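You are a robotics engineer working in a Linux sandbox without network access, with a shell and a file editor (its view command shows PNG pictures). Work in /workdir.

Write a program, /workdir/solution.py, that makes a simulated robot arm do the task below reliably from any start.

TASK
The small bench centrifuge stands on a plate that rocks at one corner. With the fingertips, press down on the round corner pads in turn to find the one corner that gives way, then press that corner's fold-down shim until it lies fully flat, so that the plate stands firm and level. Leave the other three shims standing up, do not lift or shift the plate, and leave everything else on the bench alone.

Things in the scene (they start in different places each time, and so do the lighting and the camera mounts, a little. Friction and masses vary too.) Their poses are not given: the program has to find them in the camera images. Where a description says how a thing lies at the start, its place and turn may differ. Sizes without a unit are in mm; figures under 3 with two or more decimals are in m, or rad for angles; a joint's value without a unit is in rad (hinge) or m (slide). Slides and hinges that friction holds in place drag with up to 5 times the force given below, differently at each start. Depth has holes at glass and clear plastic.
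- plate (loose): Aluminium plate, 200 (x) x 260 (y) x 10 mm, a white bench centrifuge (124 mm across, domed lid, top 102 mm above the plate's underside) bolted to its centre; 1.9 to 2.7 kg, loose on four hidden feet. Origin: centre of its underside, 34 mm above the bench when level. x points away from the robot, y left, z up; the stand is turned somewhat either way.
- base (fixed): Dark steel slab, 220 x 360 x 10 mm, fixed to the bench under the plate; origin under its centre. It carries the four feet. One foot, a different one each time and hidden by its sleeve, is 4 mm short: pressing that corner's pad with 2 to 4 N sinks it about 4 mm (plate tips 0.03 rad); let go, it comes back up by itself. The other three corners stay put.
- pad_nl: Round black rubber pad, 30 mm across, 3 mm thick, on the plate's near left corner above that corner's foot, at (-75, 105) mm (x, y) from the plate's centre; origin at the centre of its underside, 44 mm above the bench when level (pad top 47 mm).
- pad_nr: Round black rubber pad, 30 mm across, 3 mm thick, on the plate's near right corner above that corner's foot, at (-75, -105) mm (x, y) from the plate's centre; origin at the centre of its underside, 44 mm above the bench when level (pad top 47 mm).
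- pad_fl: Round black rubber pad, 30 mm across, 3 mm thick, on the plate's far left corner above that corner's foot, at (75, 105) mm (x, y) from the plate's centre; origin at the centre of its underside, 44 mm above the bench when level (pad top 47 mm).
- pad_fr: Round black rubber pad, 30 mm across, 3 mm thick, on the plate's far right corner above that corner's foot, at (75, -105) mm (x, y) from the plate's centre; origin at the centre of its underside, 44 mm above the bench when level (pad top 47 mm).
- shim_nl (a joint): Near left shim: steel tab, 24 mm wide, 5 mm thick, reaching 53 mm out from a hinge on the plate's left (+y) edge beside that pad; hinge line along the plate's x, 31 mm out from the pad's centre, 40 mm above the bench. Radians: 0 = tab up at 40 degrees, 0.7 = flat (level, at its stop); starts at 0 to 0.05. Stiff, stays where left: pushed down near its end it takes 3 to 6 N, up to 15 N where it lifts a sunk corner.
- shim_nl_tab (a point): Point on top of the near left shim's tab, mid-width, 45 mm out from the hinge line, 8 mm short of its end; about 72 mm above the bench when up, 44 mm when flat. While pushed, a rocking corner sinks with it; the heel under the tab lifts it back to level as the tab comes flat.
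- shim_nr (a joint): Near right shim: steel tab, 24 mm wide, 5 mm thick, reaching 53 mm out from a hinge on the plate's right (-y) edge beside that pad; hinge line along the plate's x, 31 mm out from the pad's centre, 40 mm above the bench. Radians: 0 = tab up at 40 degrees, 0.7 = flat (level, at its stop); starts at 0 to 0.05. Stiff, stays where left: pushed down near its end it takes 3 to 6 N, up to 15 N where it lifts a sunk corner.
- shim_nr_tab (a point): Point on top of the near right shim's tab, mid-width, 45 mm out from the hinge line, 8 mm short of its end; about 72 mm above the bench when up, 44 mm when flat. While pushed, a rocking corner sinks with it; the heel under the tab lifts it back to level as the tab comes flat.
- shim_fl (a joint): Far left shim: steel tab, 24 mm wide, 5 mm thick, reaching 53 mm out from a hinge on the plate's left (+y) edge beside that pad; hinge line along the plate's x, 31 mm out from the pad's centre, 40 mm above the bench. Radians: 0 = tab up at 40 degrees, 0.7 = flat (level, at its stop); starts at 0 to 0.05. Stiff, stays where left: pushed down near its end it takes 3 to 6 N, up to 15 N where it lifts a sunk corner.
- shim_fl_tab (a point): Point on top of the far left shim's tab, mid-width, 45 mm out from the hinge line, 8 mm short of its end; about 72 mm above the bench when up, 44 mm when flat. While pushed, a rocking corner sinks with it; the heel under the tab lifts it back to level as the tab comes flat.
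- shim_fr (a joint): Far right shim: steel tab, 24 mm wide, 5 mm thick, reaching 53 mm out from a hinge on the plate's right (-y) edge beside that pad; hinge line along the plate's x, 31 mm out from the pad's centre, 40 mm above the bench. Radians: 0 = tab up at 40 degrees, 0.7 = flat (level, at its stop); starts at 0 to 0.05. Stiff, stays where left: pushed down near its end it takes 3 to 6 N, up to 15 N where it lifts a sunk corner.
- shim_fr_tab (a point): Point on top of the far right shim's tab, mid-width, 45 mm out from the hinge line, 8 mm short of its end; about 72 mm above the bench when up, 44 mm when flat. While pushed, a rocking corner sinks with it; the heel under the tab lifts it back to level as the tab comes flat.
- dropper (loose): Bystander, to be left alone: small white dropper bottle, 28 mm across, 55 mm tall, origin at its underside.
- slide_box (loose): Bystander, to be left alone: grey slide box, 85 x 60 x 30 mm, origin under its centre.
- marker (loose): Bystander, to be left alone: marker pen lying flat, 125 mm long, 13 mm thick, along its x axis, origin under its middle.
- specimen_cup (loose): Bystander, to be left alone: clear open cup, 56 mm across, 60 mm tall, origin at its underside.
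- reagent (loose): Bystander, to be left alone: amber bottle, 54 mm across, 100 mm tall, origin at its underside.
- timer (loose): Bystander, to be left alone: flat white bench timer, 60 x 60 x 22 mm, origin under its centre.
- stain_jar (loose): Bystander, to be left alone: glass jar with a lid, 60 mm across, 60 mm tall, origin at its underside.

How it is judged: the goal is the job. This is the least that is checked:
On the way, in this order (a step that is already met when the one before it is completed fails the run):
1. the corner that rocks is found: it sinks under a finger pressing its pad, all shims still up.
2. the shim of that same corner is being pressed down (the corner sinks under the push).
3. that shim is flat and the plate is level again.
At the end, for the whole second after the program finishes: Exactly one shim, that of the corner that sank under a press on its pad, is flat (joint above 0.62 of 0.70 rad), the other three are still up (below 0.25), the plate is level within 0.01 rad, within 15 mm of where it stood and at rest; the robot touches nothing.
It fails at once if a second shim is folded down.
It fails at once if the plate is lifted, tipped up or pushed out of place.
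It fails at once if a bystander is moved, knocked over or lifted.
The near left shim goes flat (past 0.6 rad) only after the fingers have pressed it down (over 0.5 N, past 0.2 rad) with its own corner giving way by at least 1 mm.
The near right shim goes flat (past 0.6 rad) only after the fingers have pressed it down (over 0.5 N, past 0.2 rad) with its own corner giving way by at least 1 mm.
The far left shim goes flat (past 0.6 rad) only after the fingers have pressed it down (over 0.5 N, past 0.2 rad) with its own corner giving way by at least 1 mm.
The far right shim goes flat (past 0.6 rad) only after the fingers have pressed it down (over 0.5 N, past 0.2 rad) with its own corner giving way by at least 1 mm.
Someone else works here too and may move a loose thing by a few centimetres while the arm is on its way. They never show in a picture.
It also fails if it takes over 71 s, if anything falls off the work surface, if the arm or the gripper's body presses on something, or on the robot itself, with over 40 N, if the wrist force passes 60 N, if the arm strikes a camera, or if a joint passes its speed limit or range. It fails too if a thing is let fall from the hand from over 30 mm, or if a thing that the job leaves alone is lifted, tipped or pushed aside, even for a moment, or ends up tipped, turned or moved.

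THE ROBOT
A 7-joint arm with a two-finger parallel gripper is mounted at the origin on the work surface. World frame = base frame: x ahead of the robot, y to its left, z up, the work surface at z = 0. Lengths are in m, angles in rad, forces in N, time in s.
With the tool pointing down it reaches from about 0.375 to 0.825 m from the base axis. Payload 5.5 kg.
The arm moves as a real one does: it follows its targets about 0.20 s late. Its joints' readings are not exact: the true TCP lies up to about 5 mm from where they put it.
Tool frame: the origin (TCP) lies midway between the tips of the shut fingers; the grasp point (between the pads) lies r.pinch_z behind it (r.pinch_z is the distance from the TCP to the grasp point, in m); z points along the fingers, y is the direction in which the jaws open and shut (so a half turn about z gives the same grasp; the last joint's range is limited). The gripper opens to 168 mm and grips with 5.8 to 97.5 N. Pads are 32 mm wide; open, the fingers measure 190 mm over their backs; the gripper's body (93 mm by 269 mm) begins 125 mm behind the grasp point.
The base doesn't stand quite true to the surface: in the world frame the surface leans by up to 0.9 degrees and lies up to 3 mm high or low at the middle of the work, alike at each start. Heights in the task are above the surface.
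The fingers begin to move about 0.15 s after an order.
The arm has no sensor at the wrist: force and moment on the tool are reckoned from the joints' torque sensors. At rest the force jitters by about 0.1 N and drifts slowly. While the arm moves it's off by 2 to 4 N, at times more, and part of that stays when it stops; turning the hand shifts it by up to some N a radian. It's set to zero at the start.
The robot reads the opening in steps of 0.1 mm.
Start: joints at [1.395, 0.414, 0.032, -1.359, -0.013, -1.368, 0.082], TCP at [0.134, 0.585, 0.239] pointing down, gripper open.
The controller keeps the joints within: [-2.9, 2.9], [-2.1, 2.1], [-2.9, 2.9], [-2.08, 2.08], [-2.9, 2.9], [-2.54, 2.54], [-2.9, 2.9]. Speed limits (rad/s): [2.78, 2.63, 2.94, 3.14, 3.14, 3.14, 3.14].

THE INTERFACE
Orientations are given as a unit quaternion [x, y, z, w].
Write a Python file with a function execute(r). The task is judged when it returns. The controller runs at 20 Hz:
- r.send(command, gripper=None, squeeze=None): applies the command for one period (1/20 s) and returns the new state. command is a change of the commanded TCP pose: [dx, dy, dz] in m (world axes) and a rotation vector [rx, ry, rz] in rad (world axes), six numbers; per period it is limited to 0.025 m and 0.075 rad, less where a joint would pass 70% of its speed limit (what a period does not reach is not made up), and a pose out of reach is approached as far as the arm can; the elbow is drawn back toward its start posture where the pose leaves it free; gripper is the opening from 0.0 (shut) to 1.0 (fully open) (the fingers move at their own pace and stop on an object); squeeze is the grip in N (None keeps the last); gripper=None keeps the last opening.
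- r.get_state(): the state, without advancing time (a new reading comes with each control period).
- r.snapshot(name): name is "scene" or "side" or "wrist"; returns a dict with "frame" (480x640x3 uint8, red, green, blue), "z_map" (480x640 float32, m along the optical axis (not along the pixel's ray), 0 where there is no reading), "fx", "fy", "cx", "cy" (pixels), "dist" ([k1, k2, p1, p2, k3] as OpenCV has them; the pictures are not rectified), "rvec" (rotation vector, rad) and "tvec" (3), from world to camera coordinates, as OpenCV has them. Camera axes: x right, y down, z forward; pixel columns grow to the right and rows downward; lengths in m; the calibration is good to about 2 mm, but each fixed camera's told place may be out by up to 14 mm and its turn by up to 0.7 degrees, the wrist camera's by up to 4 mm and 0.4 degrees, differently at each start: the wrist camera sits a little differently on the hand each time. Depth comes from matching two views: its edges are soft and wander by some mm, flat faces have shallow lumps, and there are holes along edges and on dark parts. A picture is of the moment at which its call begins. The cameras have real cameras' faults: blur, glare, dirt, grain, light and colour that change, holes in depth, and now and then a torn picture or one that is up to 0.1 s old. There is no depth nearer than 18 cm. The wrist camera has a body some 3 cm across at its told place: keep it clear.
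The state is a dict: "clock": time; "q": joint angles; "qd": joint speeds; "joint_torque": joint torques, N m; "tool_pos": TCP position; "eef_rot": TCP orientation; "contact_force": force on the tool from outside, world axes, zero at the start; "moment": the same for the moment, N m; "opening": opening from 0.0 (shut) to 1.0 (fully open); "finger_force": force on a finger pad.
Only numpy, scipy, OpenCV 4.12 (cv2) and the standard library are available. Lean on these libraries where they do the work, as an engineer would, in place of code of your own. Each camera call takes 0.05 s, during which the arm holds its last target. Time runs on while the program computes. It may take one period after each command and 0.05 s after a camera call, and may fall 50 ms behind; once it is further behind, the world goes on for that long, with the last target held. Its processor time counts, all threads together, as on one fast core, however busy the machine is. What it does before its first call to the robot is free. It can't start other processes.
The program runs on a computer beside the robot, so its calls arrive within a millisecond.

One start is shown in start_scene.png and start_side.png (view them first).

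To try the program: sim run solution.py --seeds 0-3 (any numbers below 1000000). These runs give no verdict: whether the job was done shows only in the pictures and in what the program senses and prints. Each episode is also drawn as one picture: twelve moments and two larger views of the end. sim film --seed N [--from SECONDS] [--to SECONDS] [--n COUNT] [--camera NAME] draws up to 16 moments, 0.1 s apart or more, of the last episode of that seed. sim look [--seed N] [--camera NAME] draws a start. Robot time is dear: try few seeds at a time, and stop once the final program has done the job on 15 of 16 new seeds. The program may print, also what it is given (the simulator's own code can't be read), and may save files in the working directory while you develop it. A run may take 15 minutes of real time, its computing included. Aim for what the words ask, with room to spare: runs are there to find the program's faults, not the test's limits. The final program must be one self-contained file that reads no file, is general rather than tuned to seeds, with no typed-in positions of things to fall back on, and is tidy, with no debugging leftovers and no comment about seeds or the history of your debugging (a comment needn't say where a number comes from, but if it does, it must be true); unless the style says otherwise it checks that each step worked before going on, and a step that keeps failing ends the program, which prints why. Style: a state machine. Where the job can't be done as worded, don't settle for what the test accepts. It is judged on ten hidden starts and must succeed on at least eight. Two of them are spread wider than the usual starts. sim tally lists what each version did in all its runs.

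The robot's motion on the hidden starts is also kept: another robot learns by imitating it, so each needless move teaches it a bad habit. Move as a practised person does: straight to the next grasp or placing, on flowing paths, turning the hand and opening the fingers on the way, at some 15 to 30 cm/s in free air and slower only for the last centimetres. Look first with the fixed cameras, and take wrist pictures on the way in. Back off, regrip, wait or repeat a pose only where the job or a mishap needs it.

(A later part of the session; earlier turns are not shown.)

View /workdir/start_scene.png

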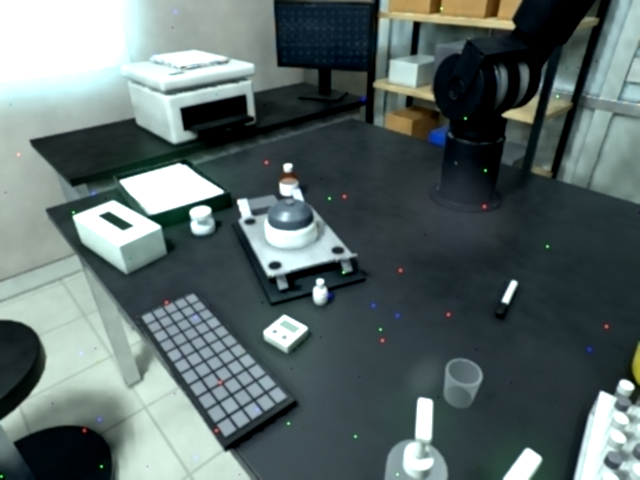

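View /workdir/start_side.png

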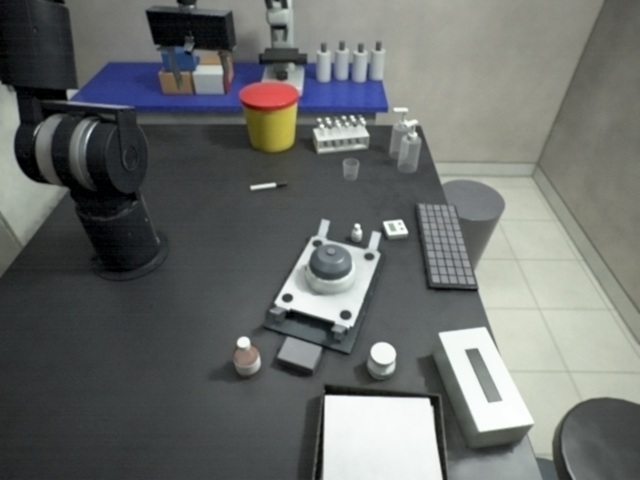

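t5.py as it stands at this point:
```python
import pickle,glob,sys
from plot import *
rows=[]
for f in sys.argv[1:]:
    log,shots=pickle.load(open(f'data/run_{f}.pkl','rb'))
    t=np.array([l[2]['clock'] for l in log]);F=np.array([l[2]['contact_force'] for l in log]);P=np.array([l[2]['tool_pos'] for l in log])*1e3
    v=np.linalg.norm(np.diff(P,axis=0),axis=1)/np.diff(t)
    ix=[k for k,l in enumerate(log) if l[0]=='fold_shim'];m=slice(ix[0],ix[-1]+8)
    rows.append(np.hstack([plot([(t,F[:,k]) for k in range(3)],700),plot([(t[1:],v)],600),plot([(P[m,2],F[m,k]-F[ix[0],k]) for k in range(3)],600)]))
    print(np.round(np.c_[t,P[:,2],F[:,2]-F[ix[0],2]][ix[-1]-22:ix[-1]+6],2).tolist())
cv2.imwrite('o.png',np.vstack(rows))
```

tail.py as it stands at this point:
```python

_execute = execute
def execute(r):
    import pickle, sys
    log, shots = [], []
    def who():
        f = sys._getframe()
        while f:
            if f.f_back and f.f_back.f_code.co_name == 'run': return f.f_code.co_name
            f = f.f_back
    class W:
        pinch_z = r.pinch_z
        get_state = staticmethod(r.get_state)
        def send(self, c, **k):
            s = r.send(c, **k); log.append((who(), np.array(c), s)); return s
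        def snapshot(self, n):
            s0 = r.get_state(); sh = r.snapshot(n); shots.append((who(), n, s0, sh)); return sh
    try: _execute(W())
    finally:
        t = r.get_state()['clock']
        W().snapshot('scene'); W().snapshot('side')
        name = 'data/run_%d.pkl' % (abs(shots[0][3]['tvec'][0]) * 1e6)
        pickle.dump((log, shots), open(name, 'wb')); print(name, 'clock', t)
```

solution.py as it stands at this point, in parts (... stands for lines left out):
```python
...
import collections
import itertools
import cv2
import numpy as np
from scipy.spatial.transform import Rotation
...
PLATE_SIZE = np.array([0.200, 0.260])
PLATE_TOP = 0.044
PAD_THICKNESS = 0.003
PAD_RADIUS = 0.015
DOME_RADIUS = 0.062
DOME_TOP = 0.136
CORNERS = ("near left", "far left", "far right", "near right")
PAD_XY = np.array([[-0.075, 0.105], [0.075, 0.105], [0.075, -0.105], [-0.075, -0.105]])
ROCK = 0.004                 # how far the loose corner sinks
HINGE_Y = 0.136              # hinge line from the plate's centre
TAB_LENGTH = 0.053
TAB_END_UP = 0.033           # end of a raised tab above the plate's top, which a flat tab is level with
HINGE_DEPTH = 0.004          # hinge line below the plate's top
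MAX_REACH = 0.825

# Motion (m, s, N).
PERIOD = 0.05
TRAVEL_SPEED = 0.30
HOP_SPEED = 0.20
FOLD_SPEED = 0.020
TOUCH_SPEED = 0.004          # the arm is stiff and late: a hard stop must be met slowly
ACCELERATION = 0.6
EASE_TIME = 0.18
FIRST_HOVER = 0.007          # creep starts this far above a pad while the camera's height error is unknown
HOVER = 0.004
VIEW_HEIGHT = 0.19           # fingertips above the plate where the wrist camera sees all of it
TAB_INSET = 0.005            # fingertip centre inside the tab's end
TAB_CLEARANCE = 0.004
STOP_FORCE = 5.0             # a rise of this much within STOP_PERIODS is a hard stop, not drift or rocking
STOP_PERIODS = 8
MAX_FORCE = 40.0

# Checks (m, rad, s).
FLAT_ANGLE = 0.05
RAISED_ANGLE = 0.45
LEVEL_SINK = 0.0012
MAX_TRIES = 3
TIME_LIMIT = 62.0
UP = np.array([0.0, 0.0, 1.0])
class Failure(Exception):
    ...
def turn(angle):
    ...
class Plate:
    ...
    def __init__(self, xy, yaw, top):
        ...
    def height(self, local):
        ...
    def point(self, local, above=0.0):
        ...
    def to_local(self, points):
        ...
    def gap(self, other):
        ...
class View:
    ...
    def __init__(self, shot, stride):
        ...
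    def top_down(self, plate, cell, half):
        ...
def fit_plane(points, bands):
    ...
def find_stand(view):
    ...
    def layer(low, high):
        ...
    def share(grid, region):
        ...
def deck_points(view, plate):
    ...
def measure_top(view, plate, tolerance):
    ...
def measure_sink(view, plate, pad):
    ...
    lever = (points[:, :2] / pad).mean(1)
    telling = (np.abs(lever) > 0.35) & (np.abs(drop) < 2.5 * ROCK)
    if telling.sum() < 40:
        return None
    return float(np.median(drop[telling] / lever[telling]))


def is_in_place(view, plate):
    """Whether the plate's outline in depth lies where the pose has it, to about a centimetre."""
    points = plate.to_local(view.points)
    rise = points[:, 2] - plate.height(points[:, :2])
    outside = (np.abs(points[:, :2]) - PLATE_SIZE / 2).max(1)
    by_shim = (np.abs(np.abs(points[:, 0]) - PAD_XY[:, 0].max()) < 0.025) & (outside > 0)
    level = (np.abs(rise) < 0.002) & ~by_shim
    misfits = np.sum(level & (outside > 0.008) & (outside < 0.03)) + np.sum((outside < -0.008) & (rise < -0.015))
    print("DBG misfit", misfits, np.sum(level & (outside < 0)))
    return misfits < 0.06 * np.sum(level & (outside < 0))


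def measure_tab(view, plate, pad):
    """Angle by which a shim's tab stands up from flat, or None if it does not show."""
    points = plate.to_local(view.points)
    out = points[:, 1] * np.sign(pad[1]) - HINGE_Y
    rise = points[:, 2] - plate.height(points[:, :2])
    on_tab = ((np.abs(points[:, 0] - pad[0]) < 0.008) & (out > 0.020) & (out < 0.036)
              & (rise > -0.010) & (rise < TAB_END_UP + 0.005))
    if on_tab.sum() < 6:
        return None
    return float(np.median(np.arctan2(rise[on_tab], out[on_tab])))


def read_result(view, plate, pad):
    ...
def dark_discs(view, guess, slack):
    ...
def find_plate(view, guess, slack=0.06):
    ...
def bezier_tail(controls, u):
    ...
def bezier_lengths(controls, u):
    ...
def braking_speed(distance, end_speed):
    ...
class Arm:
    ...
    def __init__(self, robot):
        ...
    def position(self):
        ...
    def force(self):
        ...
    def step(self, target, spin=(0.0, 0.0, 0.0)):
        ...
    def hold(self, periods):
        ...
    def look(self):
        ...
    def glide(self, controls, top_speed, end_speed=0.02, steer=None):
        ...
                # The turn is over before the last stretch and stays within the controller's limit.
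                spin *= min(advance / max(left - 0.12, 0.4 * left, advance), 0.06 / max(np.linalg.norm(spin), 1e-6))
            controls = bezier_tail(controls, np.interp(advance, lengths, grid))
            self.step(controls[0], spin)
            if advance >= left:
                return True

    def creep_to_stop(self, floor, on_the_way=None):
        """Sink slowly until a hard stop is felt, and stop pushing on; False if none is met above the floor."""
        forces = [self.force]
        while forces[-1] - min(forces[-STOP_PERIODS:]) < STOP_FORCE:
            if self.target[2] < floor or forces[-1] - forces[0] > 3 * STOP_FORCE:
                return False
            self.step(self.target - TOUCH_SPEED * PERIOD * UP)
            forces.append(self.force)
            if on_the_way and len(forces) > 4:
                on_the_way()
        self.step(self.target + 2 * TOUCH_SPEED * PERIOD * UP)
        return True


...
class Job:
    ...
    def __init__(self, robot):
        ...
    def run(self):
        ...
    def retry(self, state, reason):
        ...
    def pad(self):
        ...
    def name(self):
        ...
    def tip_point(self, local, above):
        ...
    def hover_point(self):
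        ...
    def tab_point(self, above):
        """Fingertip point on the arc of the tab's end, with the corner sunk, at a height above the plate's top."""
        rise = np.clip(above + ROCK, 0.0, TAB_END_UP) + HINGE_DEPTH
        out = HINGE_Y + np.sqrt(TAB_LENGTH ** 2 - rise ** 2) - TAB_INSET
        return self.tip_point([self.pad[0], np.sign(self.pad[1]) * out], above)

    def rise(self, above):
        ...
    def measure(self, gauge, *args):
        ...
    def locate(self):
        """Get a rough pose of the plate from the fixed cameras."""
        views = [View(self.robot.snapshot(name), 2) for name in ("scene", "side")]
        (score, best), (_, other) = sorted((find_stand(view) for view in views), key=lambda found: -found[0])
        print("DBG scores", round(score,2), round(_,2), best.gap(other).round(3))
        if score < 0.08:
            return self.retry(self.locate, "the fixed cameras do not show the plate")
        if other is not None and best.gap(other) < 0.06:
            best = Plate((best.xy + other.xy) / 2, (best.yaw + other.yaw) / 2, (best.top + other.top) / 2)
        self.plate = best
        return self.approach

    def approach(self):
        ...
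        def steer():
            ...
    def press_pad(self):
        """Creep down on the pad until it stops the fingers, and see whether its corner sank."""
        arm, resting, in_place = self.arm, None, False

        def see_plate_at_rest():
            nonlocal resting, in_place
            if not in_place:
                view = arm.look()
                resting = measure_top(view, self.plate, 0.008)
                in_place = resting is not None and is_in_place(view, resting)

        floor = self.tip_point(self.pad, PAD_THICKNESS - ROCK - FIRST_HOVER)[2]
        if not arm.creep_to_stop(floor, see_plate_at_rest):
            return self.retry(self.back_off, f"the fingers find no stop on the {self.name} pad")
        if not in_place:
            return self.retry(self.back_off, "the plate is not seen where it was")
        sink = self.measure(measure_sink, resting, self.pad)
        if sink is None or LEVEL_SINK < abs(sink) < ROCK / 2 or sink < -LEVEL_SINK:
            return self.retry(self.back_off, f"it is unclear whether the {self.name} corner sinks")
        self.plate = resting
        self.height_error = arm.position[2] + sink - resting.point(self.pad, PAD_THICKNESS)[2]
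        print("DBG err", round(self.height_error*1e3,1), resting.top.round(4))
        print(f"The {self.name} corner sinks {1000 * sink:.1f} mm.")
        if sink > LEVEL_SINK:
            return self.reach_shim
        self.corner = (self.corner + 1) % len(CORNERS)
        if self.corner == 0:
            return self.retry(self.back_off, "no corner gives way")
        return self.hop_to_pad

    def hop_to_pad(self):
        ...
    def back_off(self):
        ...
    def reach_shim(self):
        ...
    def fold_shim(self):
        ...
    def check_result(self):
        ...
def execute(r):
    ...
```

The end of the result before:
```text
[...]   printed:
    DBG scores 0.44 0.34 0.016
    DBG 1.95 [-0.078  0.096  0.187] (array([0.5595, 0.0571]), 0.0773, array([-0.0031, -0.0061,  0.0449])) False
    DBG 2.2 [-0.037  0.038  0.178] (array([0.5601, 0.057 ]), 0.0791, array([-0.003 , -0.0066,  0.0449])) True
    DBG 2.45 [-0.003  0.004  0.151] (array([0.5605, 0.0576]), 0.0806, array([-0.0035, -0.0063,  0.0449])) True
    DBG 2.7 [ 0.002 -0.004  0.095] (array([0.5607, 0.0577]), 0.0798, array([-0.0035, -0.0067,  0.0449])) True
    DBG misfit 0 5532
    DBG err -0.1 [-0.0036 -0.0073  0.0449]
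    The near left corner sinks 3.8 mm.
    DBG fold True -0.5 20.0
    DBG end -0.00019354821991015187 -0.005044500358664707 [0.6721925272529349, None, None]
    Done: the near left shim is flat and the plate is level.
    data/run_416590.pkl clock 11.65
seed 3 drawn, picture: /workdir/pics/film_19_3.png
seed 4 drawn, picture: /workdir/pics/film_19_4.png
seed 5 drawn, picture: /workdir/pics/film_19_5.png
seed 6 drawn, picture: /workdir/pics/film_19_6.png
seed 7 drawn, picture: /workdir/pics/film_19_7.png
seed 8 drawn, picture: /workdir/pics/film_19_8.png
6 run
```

```bash
cd /workdir; python3 t5.py 386703 419485 416590 414052 >/dev/null; sim film --seed 7 --from 9 --to 15.5 --n 12 --camera wrist
```

View /workdir/o.png

```text
picture: /workdir/pics/part_0_7.png
```

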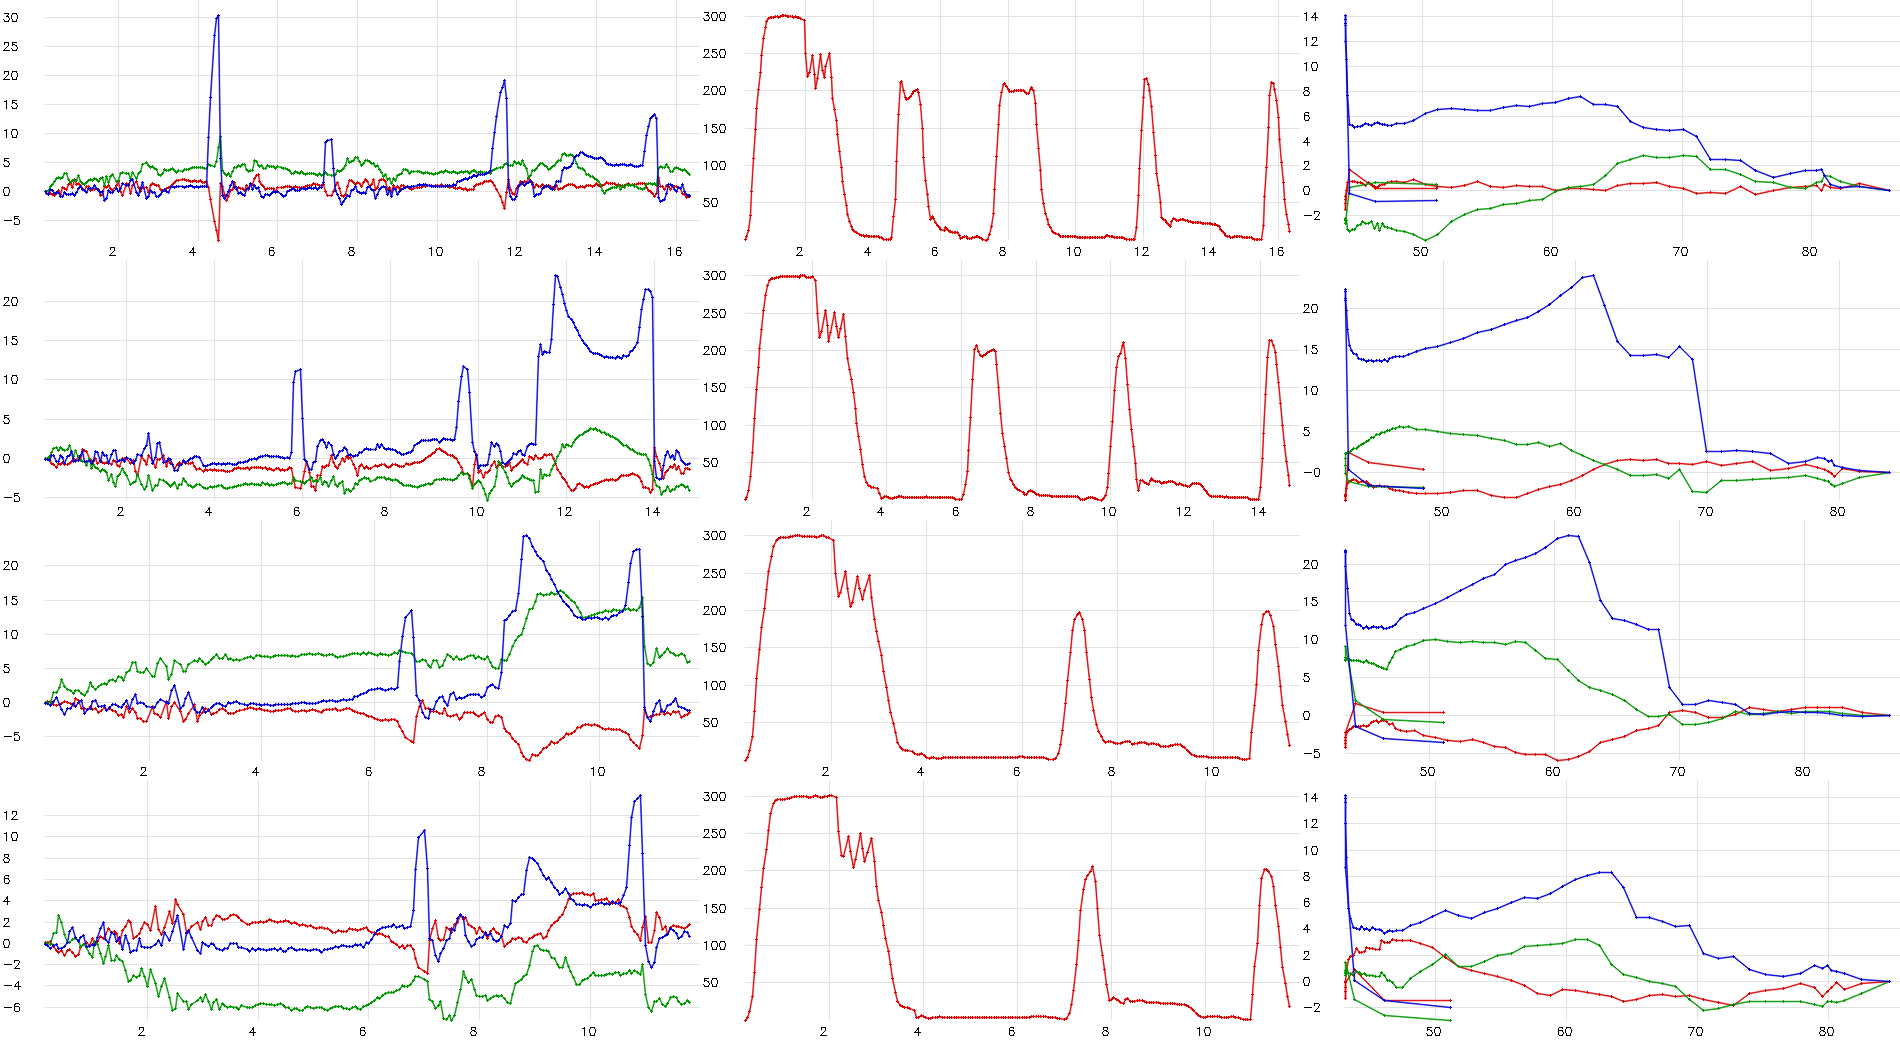

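```bash
cd /workdir; cat > t7.py <<'E'
import pickle,glob,sys,os,io,contextlib
from solution import *
ims=[]
fs=[f'data/run_{a}.pkl' for a in sys.argv[1:]] or sorted(glob.glob('data/run_*'))
for f in fs:
    log,shots=pickle.load(open(f,'rb'));out=[];row=[]
    for i,j in((0,-2),(1,-1)):
        a,b=View(shots[i][3],2),View(shots[j][3],2)
        p=find_stand(a)[1];A,B=dark_discs(a,p,.03),dark_discs(b,p,.03)
        for q in A:
            if np.linalg.norm(PAD_XY-q,axis=1).min()<.025 and len(B):
                d=B-q;k=np.linalg.norm(d,axis=1).argmin()
                if np.linalg.norm(d[k])<.025: out.append(np.round(d[k]*1e3,1).tolist())
        if i==1:
            h=np.array([170,230]);x,y=[cv2.equalizeHist(v.top_down(p,.0017,h))[::-1] for v in(a,b)]
            ims.append(np.dstack([x,x,y]))
    F=np.array([l[2]['contact_force'] for l in log if l[0]=='fold_shim'])
    print(f,'fold max',np.abs(F-F[0]).max(0).round(1) if len(F) else None,'shift',out)
while len(ims)%4: ims.append(ims[0]*0)
cv2.imwrite('o.png',np.vstack([np.hstack(ims[i:i+4]) for i in range(0,len(ims),4)]))
E
python3 t7.py
```

View /workdir/o.png

View /workdir/pics/part_0_7.png

```text
data/run_386703.pkl fold max [ 0.9  3.9 11.9] shift [[-0.1, 0.0], [0.0, 0.4], [0.4, 0.4], [-0.0, -0.1], [0.1, 0.3], [0.7, 1.5]]
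data/run_414052.pkl fold max [ 3.2  3.2 12.1] shift [[0.1, -0.1], [0.2, -0.0], [-0.2, -0.3], [0.2, -0.1], [-0.2, 0.3], [-0.3, -0.0], [-0.1, -0.4]]
data/run_416590.pkl fold max [ 5.9 10.1 23.8] shift [[0.0, 0.0], [0.0, -0.0], [-0.0, 0.0], [0.0, -0.0], [-0.0, -0.0], [0.0, 0.0], [0.0, 0.2]]
data/run_419485.pkl fold max [ 3.1  5.6 24.1] shift [[-0.1, -0.1], [-0.4, 0.9], [-0.0, -0.1], [-0.0, 0.3], [-0.1, 0.1], [0.2, -0.4], [-0.3, 1.3]]
data/run_431346.pkl fold max [ 7.5 10.5 17.3] shift [[0.0, 0.1], [-0.0, 0.0], [0.1, -0.1], [-0.2, 0.1], [0.0, -0.0], [-0.0, 0.0], [0.1, -0.3]]
data/run_449144.pkl fold max [ 4.1  5.8 20.4] shift [[-0.1, 0.2], [0.1, -0.2], [0.1, -0.1], [-0.0, -0.0], [-0.0, 0.1], [-0.0, -0.2]]
```

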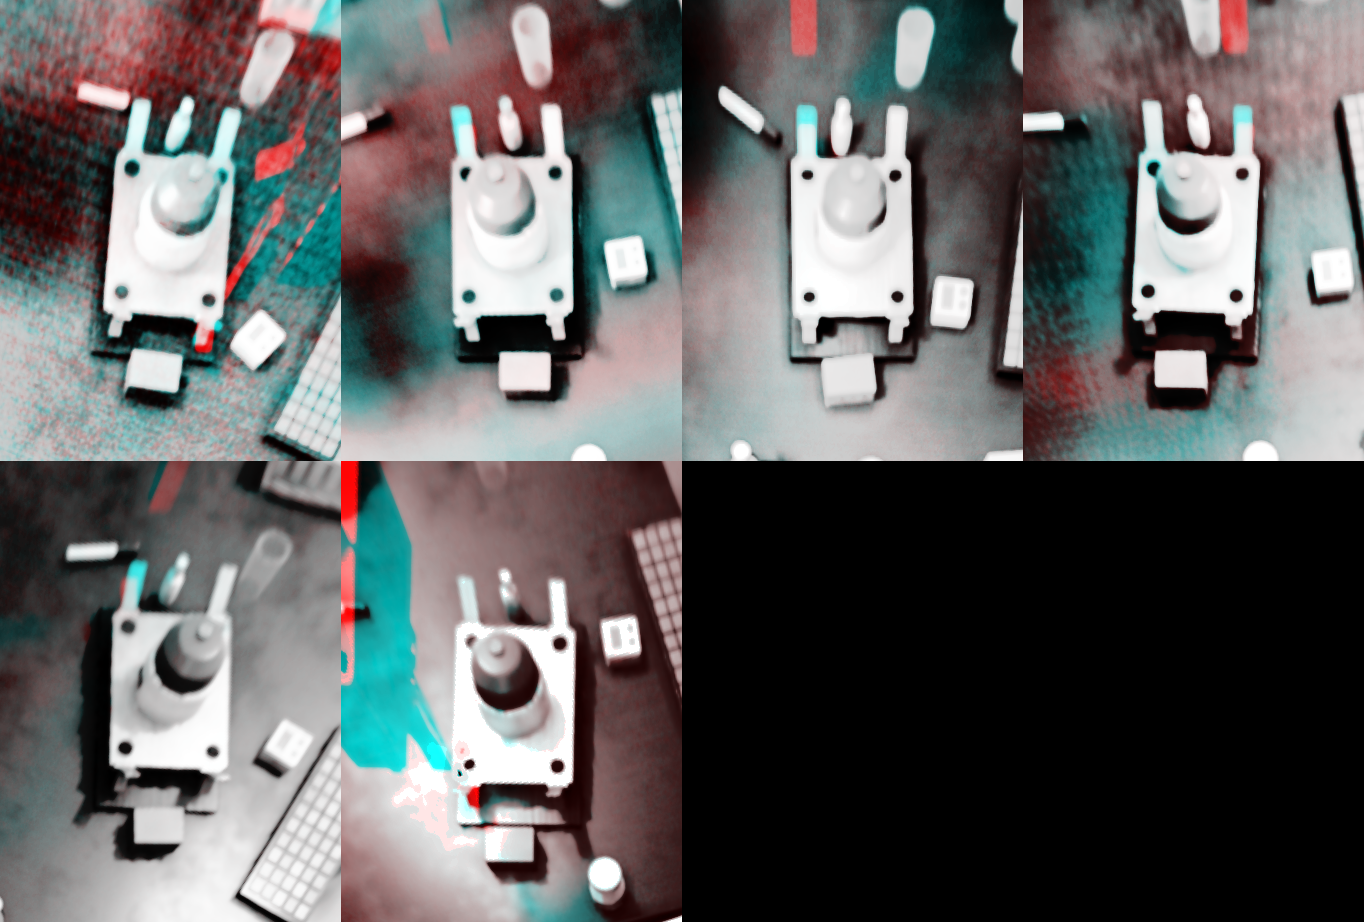

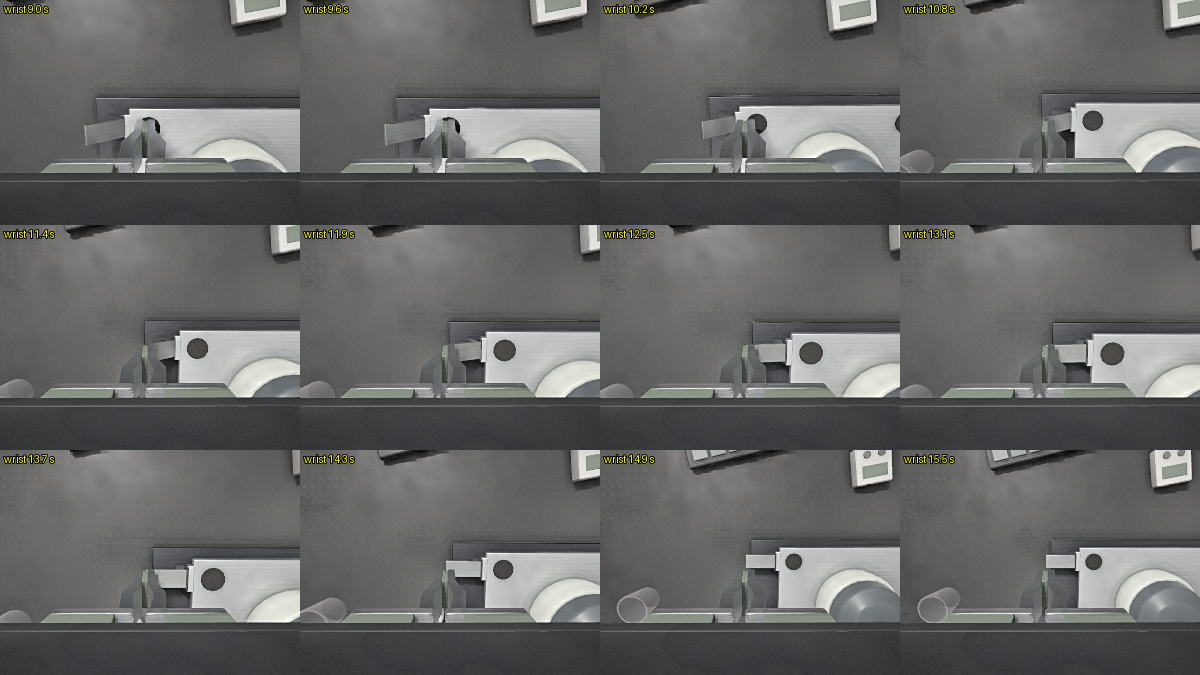

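```bash
cd /workdir; python3 - <<'E'
s=open('solution.py').read()
def rep(a,b):
    global s
    assert s.count(a)==1,a
    s=s.replace(a,b)
rep("FIRST_HOVER = 0.007 ","FIRST_HOVER = 0.009 ")
rep("""TAB_INSET = 0.005            # fingertip centre inside the tab's end
""","""TAB_INSET = 0.005            # fingertip centre inside the end of a flat tab
TAB_LEAD = 0.002             # the fingers gain this much on the tab's end, so that friction helps the fold
""")
rep('''        """Fingertip point on the arc of the tab's end, with the corner sunk, at a height above the plate's top."""
        rise = np.clip(above + ROCK, 0.0, TAB_END_UP) + HINGE_DEPTH
        out = HINGE_Y + np.sqrt(TAB_LENGTH ** 2 - rise ** 2) - TAB_INSET
''','''        """Fingertip point on the arc of the tab's end at a height above the plate's top.

        The corner sinks at first and comes back up as the tab nears flat.
        """
        raised = np.clip(above / (TAB_END_UP - ROCK), 0.0, 1.0)
        rise = raised * TAB_END_UP + HINGE_DEPTH
        out = HINGE_Y + np.sqrt(TAB_LENGTH ** 2 - rise ** 2) - TAB_INSET - raised * TAB_LEAD
''')
open('solution.py','w').write(s)
t=open('tail.py').read()
t=t.replace("log.append((who(), np.array(c), s)); return s","log.append((who(), np.array(c), s))\n            if who()=='fold_shim' and len(log)%4==0: self.snapshot('wrist')\n            return s")
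open('tail2.py','w').write(t)
E
cat solution.py tail2.py > dev.py; sim run dev.py --seeds 7-8 | grep -v "DBG [0-9]"
cat > t8.py <<'E'
import pickle,sys
from solution import *
for a in sys.argv[1:]:
    log,shots=pickle.load(open(f'data/run_{a}.pkl','rb'))
    p=find_stand(View(shots[0][3],2))[1]
    for w,n,s,sh in shots:
        if w=='approach': p=find_plate(View(sh,3),p) or p
    for w,n,s,sh in shots:
        if w=='fold_shim':
            v=View(sh,3);top=fit_plane(deck_points(v,p),(.01,.005,.002,.002))
            print(a,round(s['tool_pos'][2]*1e3,1),s['contact_force'].round(1),((top-p.top)*1e3).round(1))
E
python3 t8.py 419485 416590; python3 t7.py 419485 416590
```

```text
seed 7: ran (17.3 s)
  peaks (forces smoothed over 0.04 s; joint_speed as a share of its limit): {'wrist_N': 20.69, 'joint_speed': 0.2}
  printed:
    DBG scores 0.4 0.34 0.013
    DBG misfit 0 5632
    DBG err -0.5 [-0.0054 -0.0063  0.045 ]
    The near left corner sinks 0.2 mm.
    DBG misfit 0 3092
    DBG err -0.4 [-0.0042 -0.0076  0.0453]
    The far left corner sinks 3.7 mm.
    DBG fold True -0.5 19.8
    DBG end -0.00010165502444450232 -0.006360291541140761 [None, None, None]
    Done: the far left shim is flat and the plate is level.
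    data/run_419485.pkl clock 15.9
seed 8: ran (14.15 s)
  peaks (forces smoothed over 0.04 s; joint_speed as a share of its limit): {'wrist_N': 21.16, 'joint_speed': 0.2}
  printed:
    DBG scores 0.44 0.34 0.016
    DBG misfit 0 5520
    DBG err -0.1 [-0.0037 -0.0072  0.0449]
    The near left corner sinks 3.8 mm.
    DBG fold True -0.5 18.8
    DBG end -0.00012099099633620106 -0.005033743048760983 [0.6704544386677276, None, None]
    Done: the near left shim is flat and the plate is level.
    data/run_416590.pkl clock 12.75
seed 7 drawn, picture: /workdir/pics/film_21_7.png
seed 8 drawn, picture: /workdir/pics/film_21_8.png
2 run
419485 81.3 [-0.7 -2.2 -0.8] [-1.  -1.6  0.2]
419485 79.2 [-0.2 -3.7  0.2] [-2.7 -1.5  0.4]
419485 75.3 [ 1.  -4.7  0.6] [-2.4 -3.9  0.1]
419485 70.5 [ 1.  -5.9  7.1] [-27.9 -20.9   0.5]
419485 66.4 [ 2.5 -2.7 12.8] [-25.9 -20.4   0.3]
419485 62.3 [ 3.  -1.6 20.5] [-26.8 -20.5   0.5]
419485 58.3 [ 2.2  0.6 17.6] [-15.8 -11.4   0.2]
419485 54.3 [ 1.5  1.3 14.9] [-8.8 -7.8  0.1]
419485 50.5 [-2.2 -0.  13. ] [-4.  -5.7  0.1]
419485 47.4 [-4.9 -1.8 12.2] [-3.7 -4.7  0.2]
419485 46.0 [-4.6 -2.5 12.5] [-2.2 -3.2  0.1]
419485 45.2 [-4.5 -3.3 12.6] [-4.6 -4.9  0.4]
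419485 44.4 [-4.2 -3.9 12.6] [-1.4 -4.6  0.2]
419485 43.7 [-4.4 -5.  12.9] [-3.1 -3.6  0.3]
419485 43.0 [-4.9 -5.4 14.1] [-2.3 -1.9  0.2]
416590 86.4 [-2.6  6.2 -0.3] [-0.3 -0.3 -0. ]
416590 80.8 [-1.5  5.5  0.2] [-0.4  0.6 -0.1]
416590 76.2 [-1.8  6.1  0.3] [-1.1  1.5 -0.1]
416590 71.9 [-2.5  5.3  1.7] [ 19.9 -14.2   0. ]
416590 68.1 [-4.2  4.7 10.4] [ 25.5 -18.7   0.1]
416590 64.2 [-6.7  7.4 15.7] [ 25.4 -18.4   0.1]
416590 60.5 [-8.6 10.7 18. ] [ 18.  -14.2   0.2]
416590 56.4 [-7.2 11.4 15. ] [10.6 -7.6  0. ]
416590 52.3 [-6.8 11.4 13.1] [ 6.  -4.3  0. ]
416590 48.4 [-6.3 10.4 11.9] [ 3.1 -2.7 -0. ]
416590 46.6 [-5.   8.1 10.8] [ 2.4 -2.3  0. ]
416590 45.8 [-3.8  5.9 10.7] [ 1.9 -0.3 -0.1]
416590 45.0 [-2.6  3.8 10.8] [ 2.1 -1.8 -0. ]
416590 44.3 [-1.6  2.  11.1] [ 0.8 -0.3 -0.1]
416590 43.6 [-1.   0.3 12.5] [ 1.2 -1.3 -0. ]
data/run_419485.pkl fold max [ 5.4  4.3 21.3] shift [[-0.1, -0.1], [-0.3, 0.9], [-0.0, -0.1], [0.0, 0.1], [-0.1, 0.0], [0.1, -0.2], [-0.3, 1.2]]
data/run_416590.pkl fold max [ 5.9  5.9 19.5] shift [[0.0, -0.0], [-0.0, -0.0], [-0.0, -0.0], [-0.0, -0.0], [-0.0, -0.0], [-0.0, -0.0], [-0.0, 0.1]]
```

```bash
cd /workdir; python3 - <<'E'
s=''.join(l for l in open('solution.py') if 'DBG' not in l)
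def rep(a,b):
    global s
    assert s.count(a)==1,a
    s=s.replace(a,b)
rep("if sink is None or LEVEL_SINK < abs(sink) < ROCK / 2 or sink < -LEVEL_SINK:","if sink is None or not (abs(sink) < LEVEL_SINK or sink > ROCK / 2):")
rep("{1000 * sink:.1f}","{1000 * max(sink, 0.0):.1f}")
rep('''    def creep_to_stop(self, floor, on_the_way=None):
        """Sink slowly until a hard stop is felt, and stop pushing on; False if none is met above the floor."""
''','''    def creep_to_stop(self, floor, go_on=lambda: True):
        """Sink slowly until a hard stop is felt, and ease off; False if none is met above the floor.

        go_on is asked each period once the arm has slowed down, and may break the move off.
        """
''')
rep('''            if on_the_way and len(forces) > 4:
                on_the_way()
''','''            if len(forces) > 4 and not go_on():
                return False
''')
a=s.index("        arm, resting, in_place = self.arm");b=s.index("        sink = self.measure(measure_sink")
s=s[:a]+'''        arm, resting, misses = self.arm, None, 0

        def see_plate_at_rest():
            nonlocal resting, misses
            if resting is None:
                view = arm.look()
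                seen = measure_top(view, self.plate, 0.008)
                if seen is not None and is_in_place(view, seen):
                    resting = seen
                else:
                    misses += 1
            return misses < MAX_TRIES

        floor = self.tip_point(self.pad, PAD_THICKNESS - ROCK - FIRST_HOVER)[2]
        stopped = arm.creep_to_stop(floor, see_plate_at_rest)
        if resting is None:
            return self.retry(self.back_off, "the plate is not seen where it was")
        if not stopped:
            return self.retry(self.back_off, f"the fingers find no stop on the {self.name} pad")
'''+s[b:]
rep("(score, best), (_, other) = sorted(","(score, best), (_, other) = sorted(")
open('solution.py','w').write(s)
E
cat > fault.py <<'E'

_execute = execute
def execute(r):
    n = collections.Counter(); last = {}
    real_fold = Job.fold_shim
    def half_fold(self):
        Job.fold_shim = real_fold
        for a in np.arange(0.037, 0.012, -0.001): self.arm.step(self.tab_point(a))
        return self.check_result
    Job.fold_shim = half_fold
    real_hop = Job.hop_to_pad
    def bad_hop(self):
        Job.hop_to_pad = real_hop
        self.plate.xy = self.plate.xy + turn(self.plate.yaw) @ [0.0, -0.02]
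        return real_hop(self)
    Job.hop_to_pad = bad_hop
    class W:
        get_state = staticmethod(r.get_state); send = staticmethod(r.send)
        def snapshot(self, name):
            sh = dict(r.snapshot(name)); n[name] += 1
            R = cv2.Rodrigues(sh['rvec'])[0]
            if name != 'wrist': sh['tvec'] = sh['tvec'] - R @ [0.025, -0.025, 0]
            elif n['scene'] == 1 and BLIND: sh['z_map'] = sh['z_map'] * 0
            elif n[name] == 4: sh['tvec'] = sh['tvec'] - R @ [0, 0, -0.018]
            return sh
    _execute(W())
E
(cat solution.py fault.py; echo BLIND=False) > f1.py; (cat solution.py fault.py; echo BLIND=True) > f2.py; sim run f1.py --seeds 7;  sim run f2.py --seeds 4
```

```text
seed 7: ran (19.65 s)
  peaks (forces smoothed over 0.04 s; joint_speed as a share of its limit): {'wrist_N': 24.83, 'joint_speed': 0.21}
  printed:
    The near left corner sinks 0.2 mm.
    The far left corner sinks 3.2 mm.
    Trying again: the far left shim is not flat.
    Done: the far left shim is flat and the plate is level.
seed 7 drawn, picture: /workdir/pics/film_22_7.png
1 run
seed 4: ran (31.2 s)
  peaks (forces smoothed over 0.04 s; joint_speed as a share of its limit): {'wrist_N': 22.87, 'joint_speed': 0.2}
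  printed:
    Trying again: the wrist camera does not confirm where the plate is.
    The near left corner sinks 0.0 mm.
    The far left corner sinks 0.2 mm.
    The far right corner sinks 4.2 mm.
    Trying again: the far right shim is not flat.
    Trying again: the far right shim is not flat.
    Stopped: the far right shim is not flat.
seed 4 drawn, picture: /workdir/pics/film_23_4.png
1 run
```

```bash
cd /workdir; python3 - <<'E'
s=open('solution.py').read()
def rep(a,b):
    global s
    assert s.count(a)==1,a
    s=s.replace(a,b)
a=s.index("def is_in_place");b=s.index("def measure_tab")
s=s[:a]+'''def tab_offset(view, plate, pad):
    """Where a corner's raised tab is, in the plate's x and y, from where the pose has it; None if unseen."""
    points = plate.to_local(view.points)
    side = np.sign(pad[1])
    rise = points[:, 2] - plate.height(points[:, :2])
    out = ((rise + HINGE_DEPTH) * np.cos(TAB_ANGLE) - HINGE_DEPTH) / np.sin(TAB_ANGLE)
    offsets = points[:, :2] - np.column_stack([np.full(len(out), pad[0]), side * (HINGE_Y + out)])
    offsets = offsets[(rise > 0.014) & (rise < TAB_END_UP - 0.005) & (np.abs(offsets) < 0.04).all(1)]
    if len(offsets) < 30:
        return None
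    offsets = offsets[(np.abs(offsets - np.median(offsets, 0)) < [TAB_WIDTH, 0.004]).all(1)]
    if len(offsets) < 30:
        return None
    return np.array([np.percentile(offsets[:, 0], [3, 97]).mean(), np.median(offsets[:, 1])])


'''+s[b:]
rep("TAB_LENGTH = 0.053\n","TAB_LENGTH = 0.053\nTAB_WIDTH = 0.024\nTAB_ANGLE = 0.675            # a raised tab from flat, give or take 0.025\n")
open('solution.py','w').write(s)
E
cat > t9.py <<'E'
import pickle,glob
from solution import *
for f in sorted(glob.glob('data/run_*')):
    log,shots=pickle.load(open(f,'rb'))
    p=find_stand(View(shots[0][3],2))[1]
    for w,n,s,sh in shots:
        if w=='approach': p=find_plate(View(sh,3),p) or p
    k=0
    for w,n,s,sh in [x for x in shots if x[0]=='press_pad'][::2]:
        v=View(sh,3);o=[]
        for d in([0,0],[0,.02],[0,-.02],[.025,0],[-.025,0]):
            q=measure_top(v,Plate(p.xy+turn(p.yaw)@d,p.yaw,p.top),.008);t=tab_offset(v,q,PAD_XY[k]);o.append(None if t is None else (t*1e3).round(1).tolist())
        print(f[9:15],k,o);k+=1
E
python3 t9.py
```

```text
386703 0 [[0.5, 0.0], [0.5, -20.0], [0.5, 20.0], [-24.5, -0.1], [25.5, 0.0]]
386703 1 [[1.0, -0.3], [1.0, -20.3], [1.0, 19.8], [-24.0, -0.3], [26.0, -0.4]]
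386703 2 [[-1.4, -2.4], [-1.4, -22.4], [-1.4, 17.7], [-26.4, -2.5], [23.6, -2.5]]
414052 0 [[0.1, 0.4], [0.1, -19.7], [0.1, 20.4], [-24.9, 0.3], [25.1, 0.3]]
416590 0 [[0.6, -0.6], [0.6, -20.6], [0.6, 19.4], [-24.4, -0.6], [25.6, -0.6]]
419485 0 [[1.4, 0.6], [1.4, -19.4], [1.4, 20.6], [-23.6, 0.7], [26.4, 0.7]]
419485 1 [[1.7, -2.6], [1.7, -22.5], [1.7, 17.4], [-23.3, -2.5], [26.7, -2.5]]
431346 0 [[1.1, 0.4], [1.1, -19.6], [1.1, 20.4], [-23.9, 0.3], [26.1, 0.3]]
449144 0 [[0.6, -1.5], [0.6, -21.5], [0.6, 18.5], [-24.4, -1.5], [25.6, -1.5]]
449144 1 [[0.5, 0.5], [0.5, -19.5], [0.5, 20.5], [-24.5, 0.5], [25.5, 0.5]]
449144 2 [[-0.1, -2.8], [-0.1, -22.7], [-0.1, 17.1], [-25.1, -2.6], [24.9, -2.4]]
449144 3 [[0.1, -1.7], [0.1, -21.6], [0.1, 18.4], [-24.9, -1.6], [25.1, -1.6]]
```

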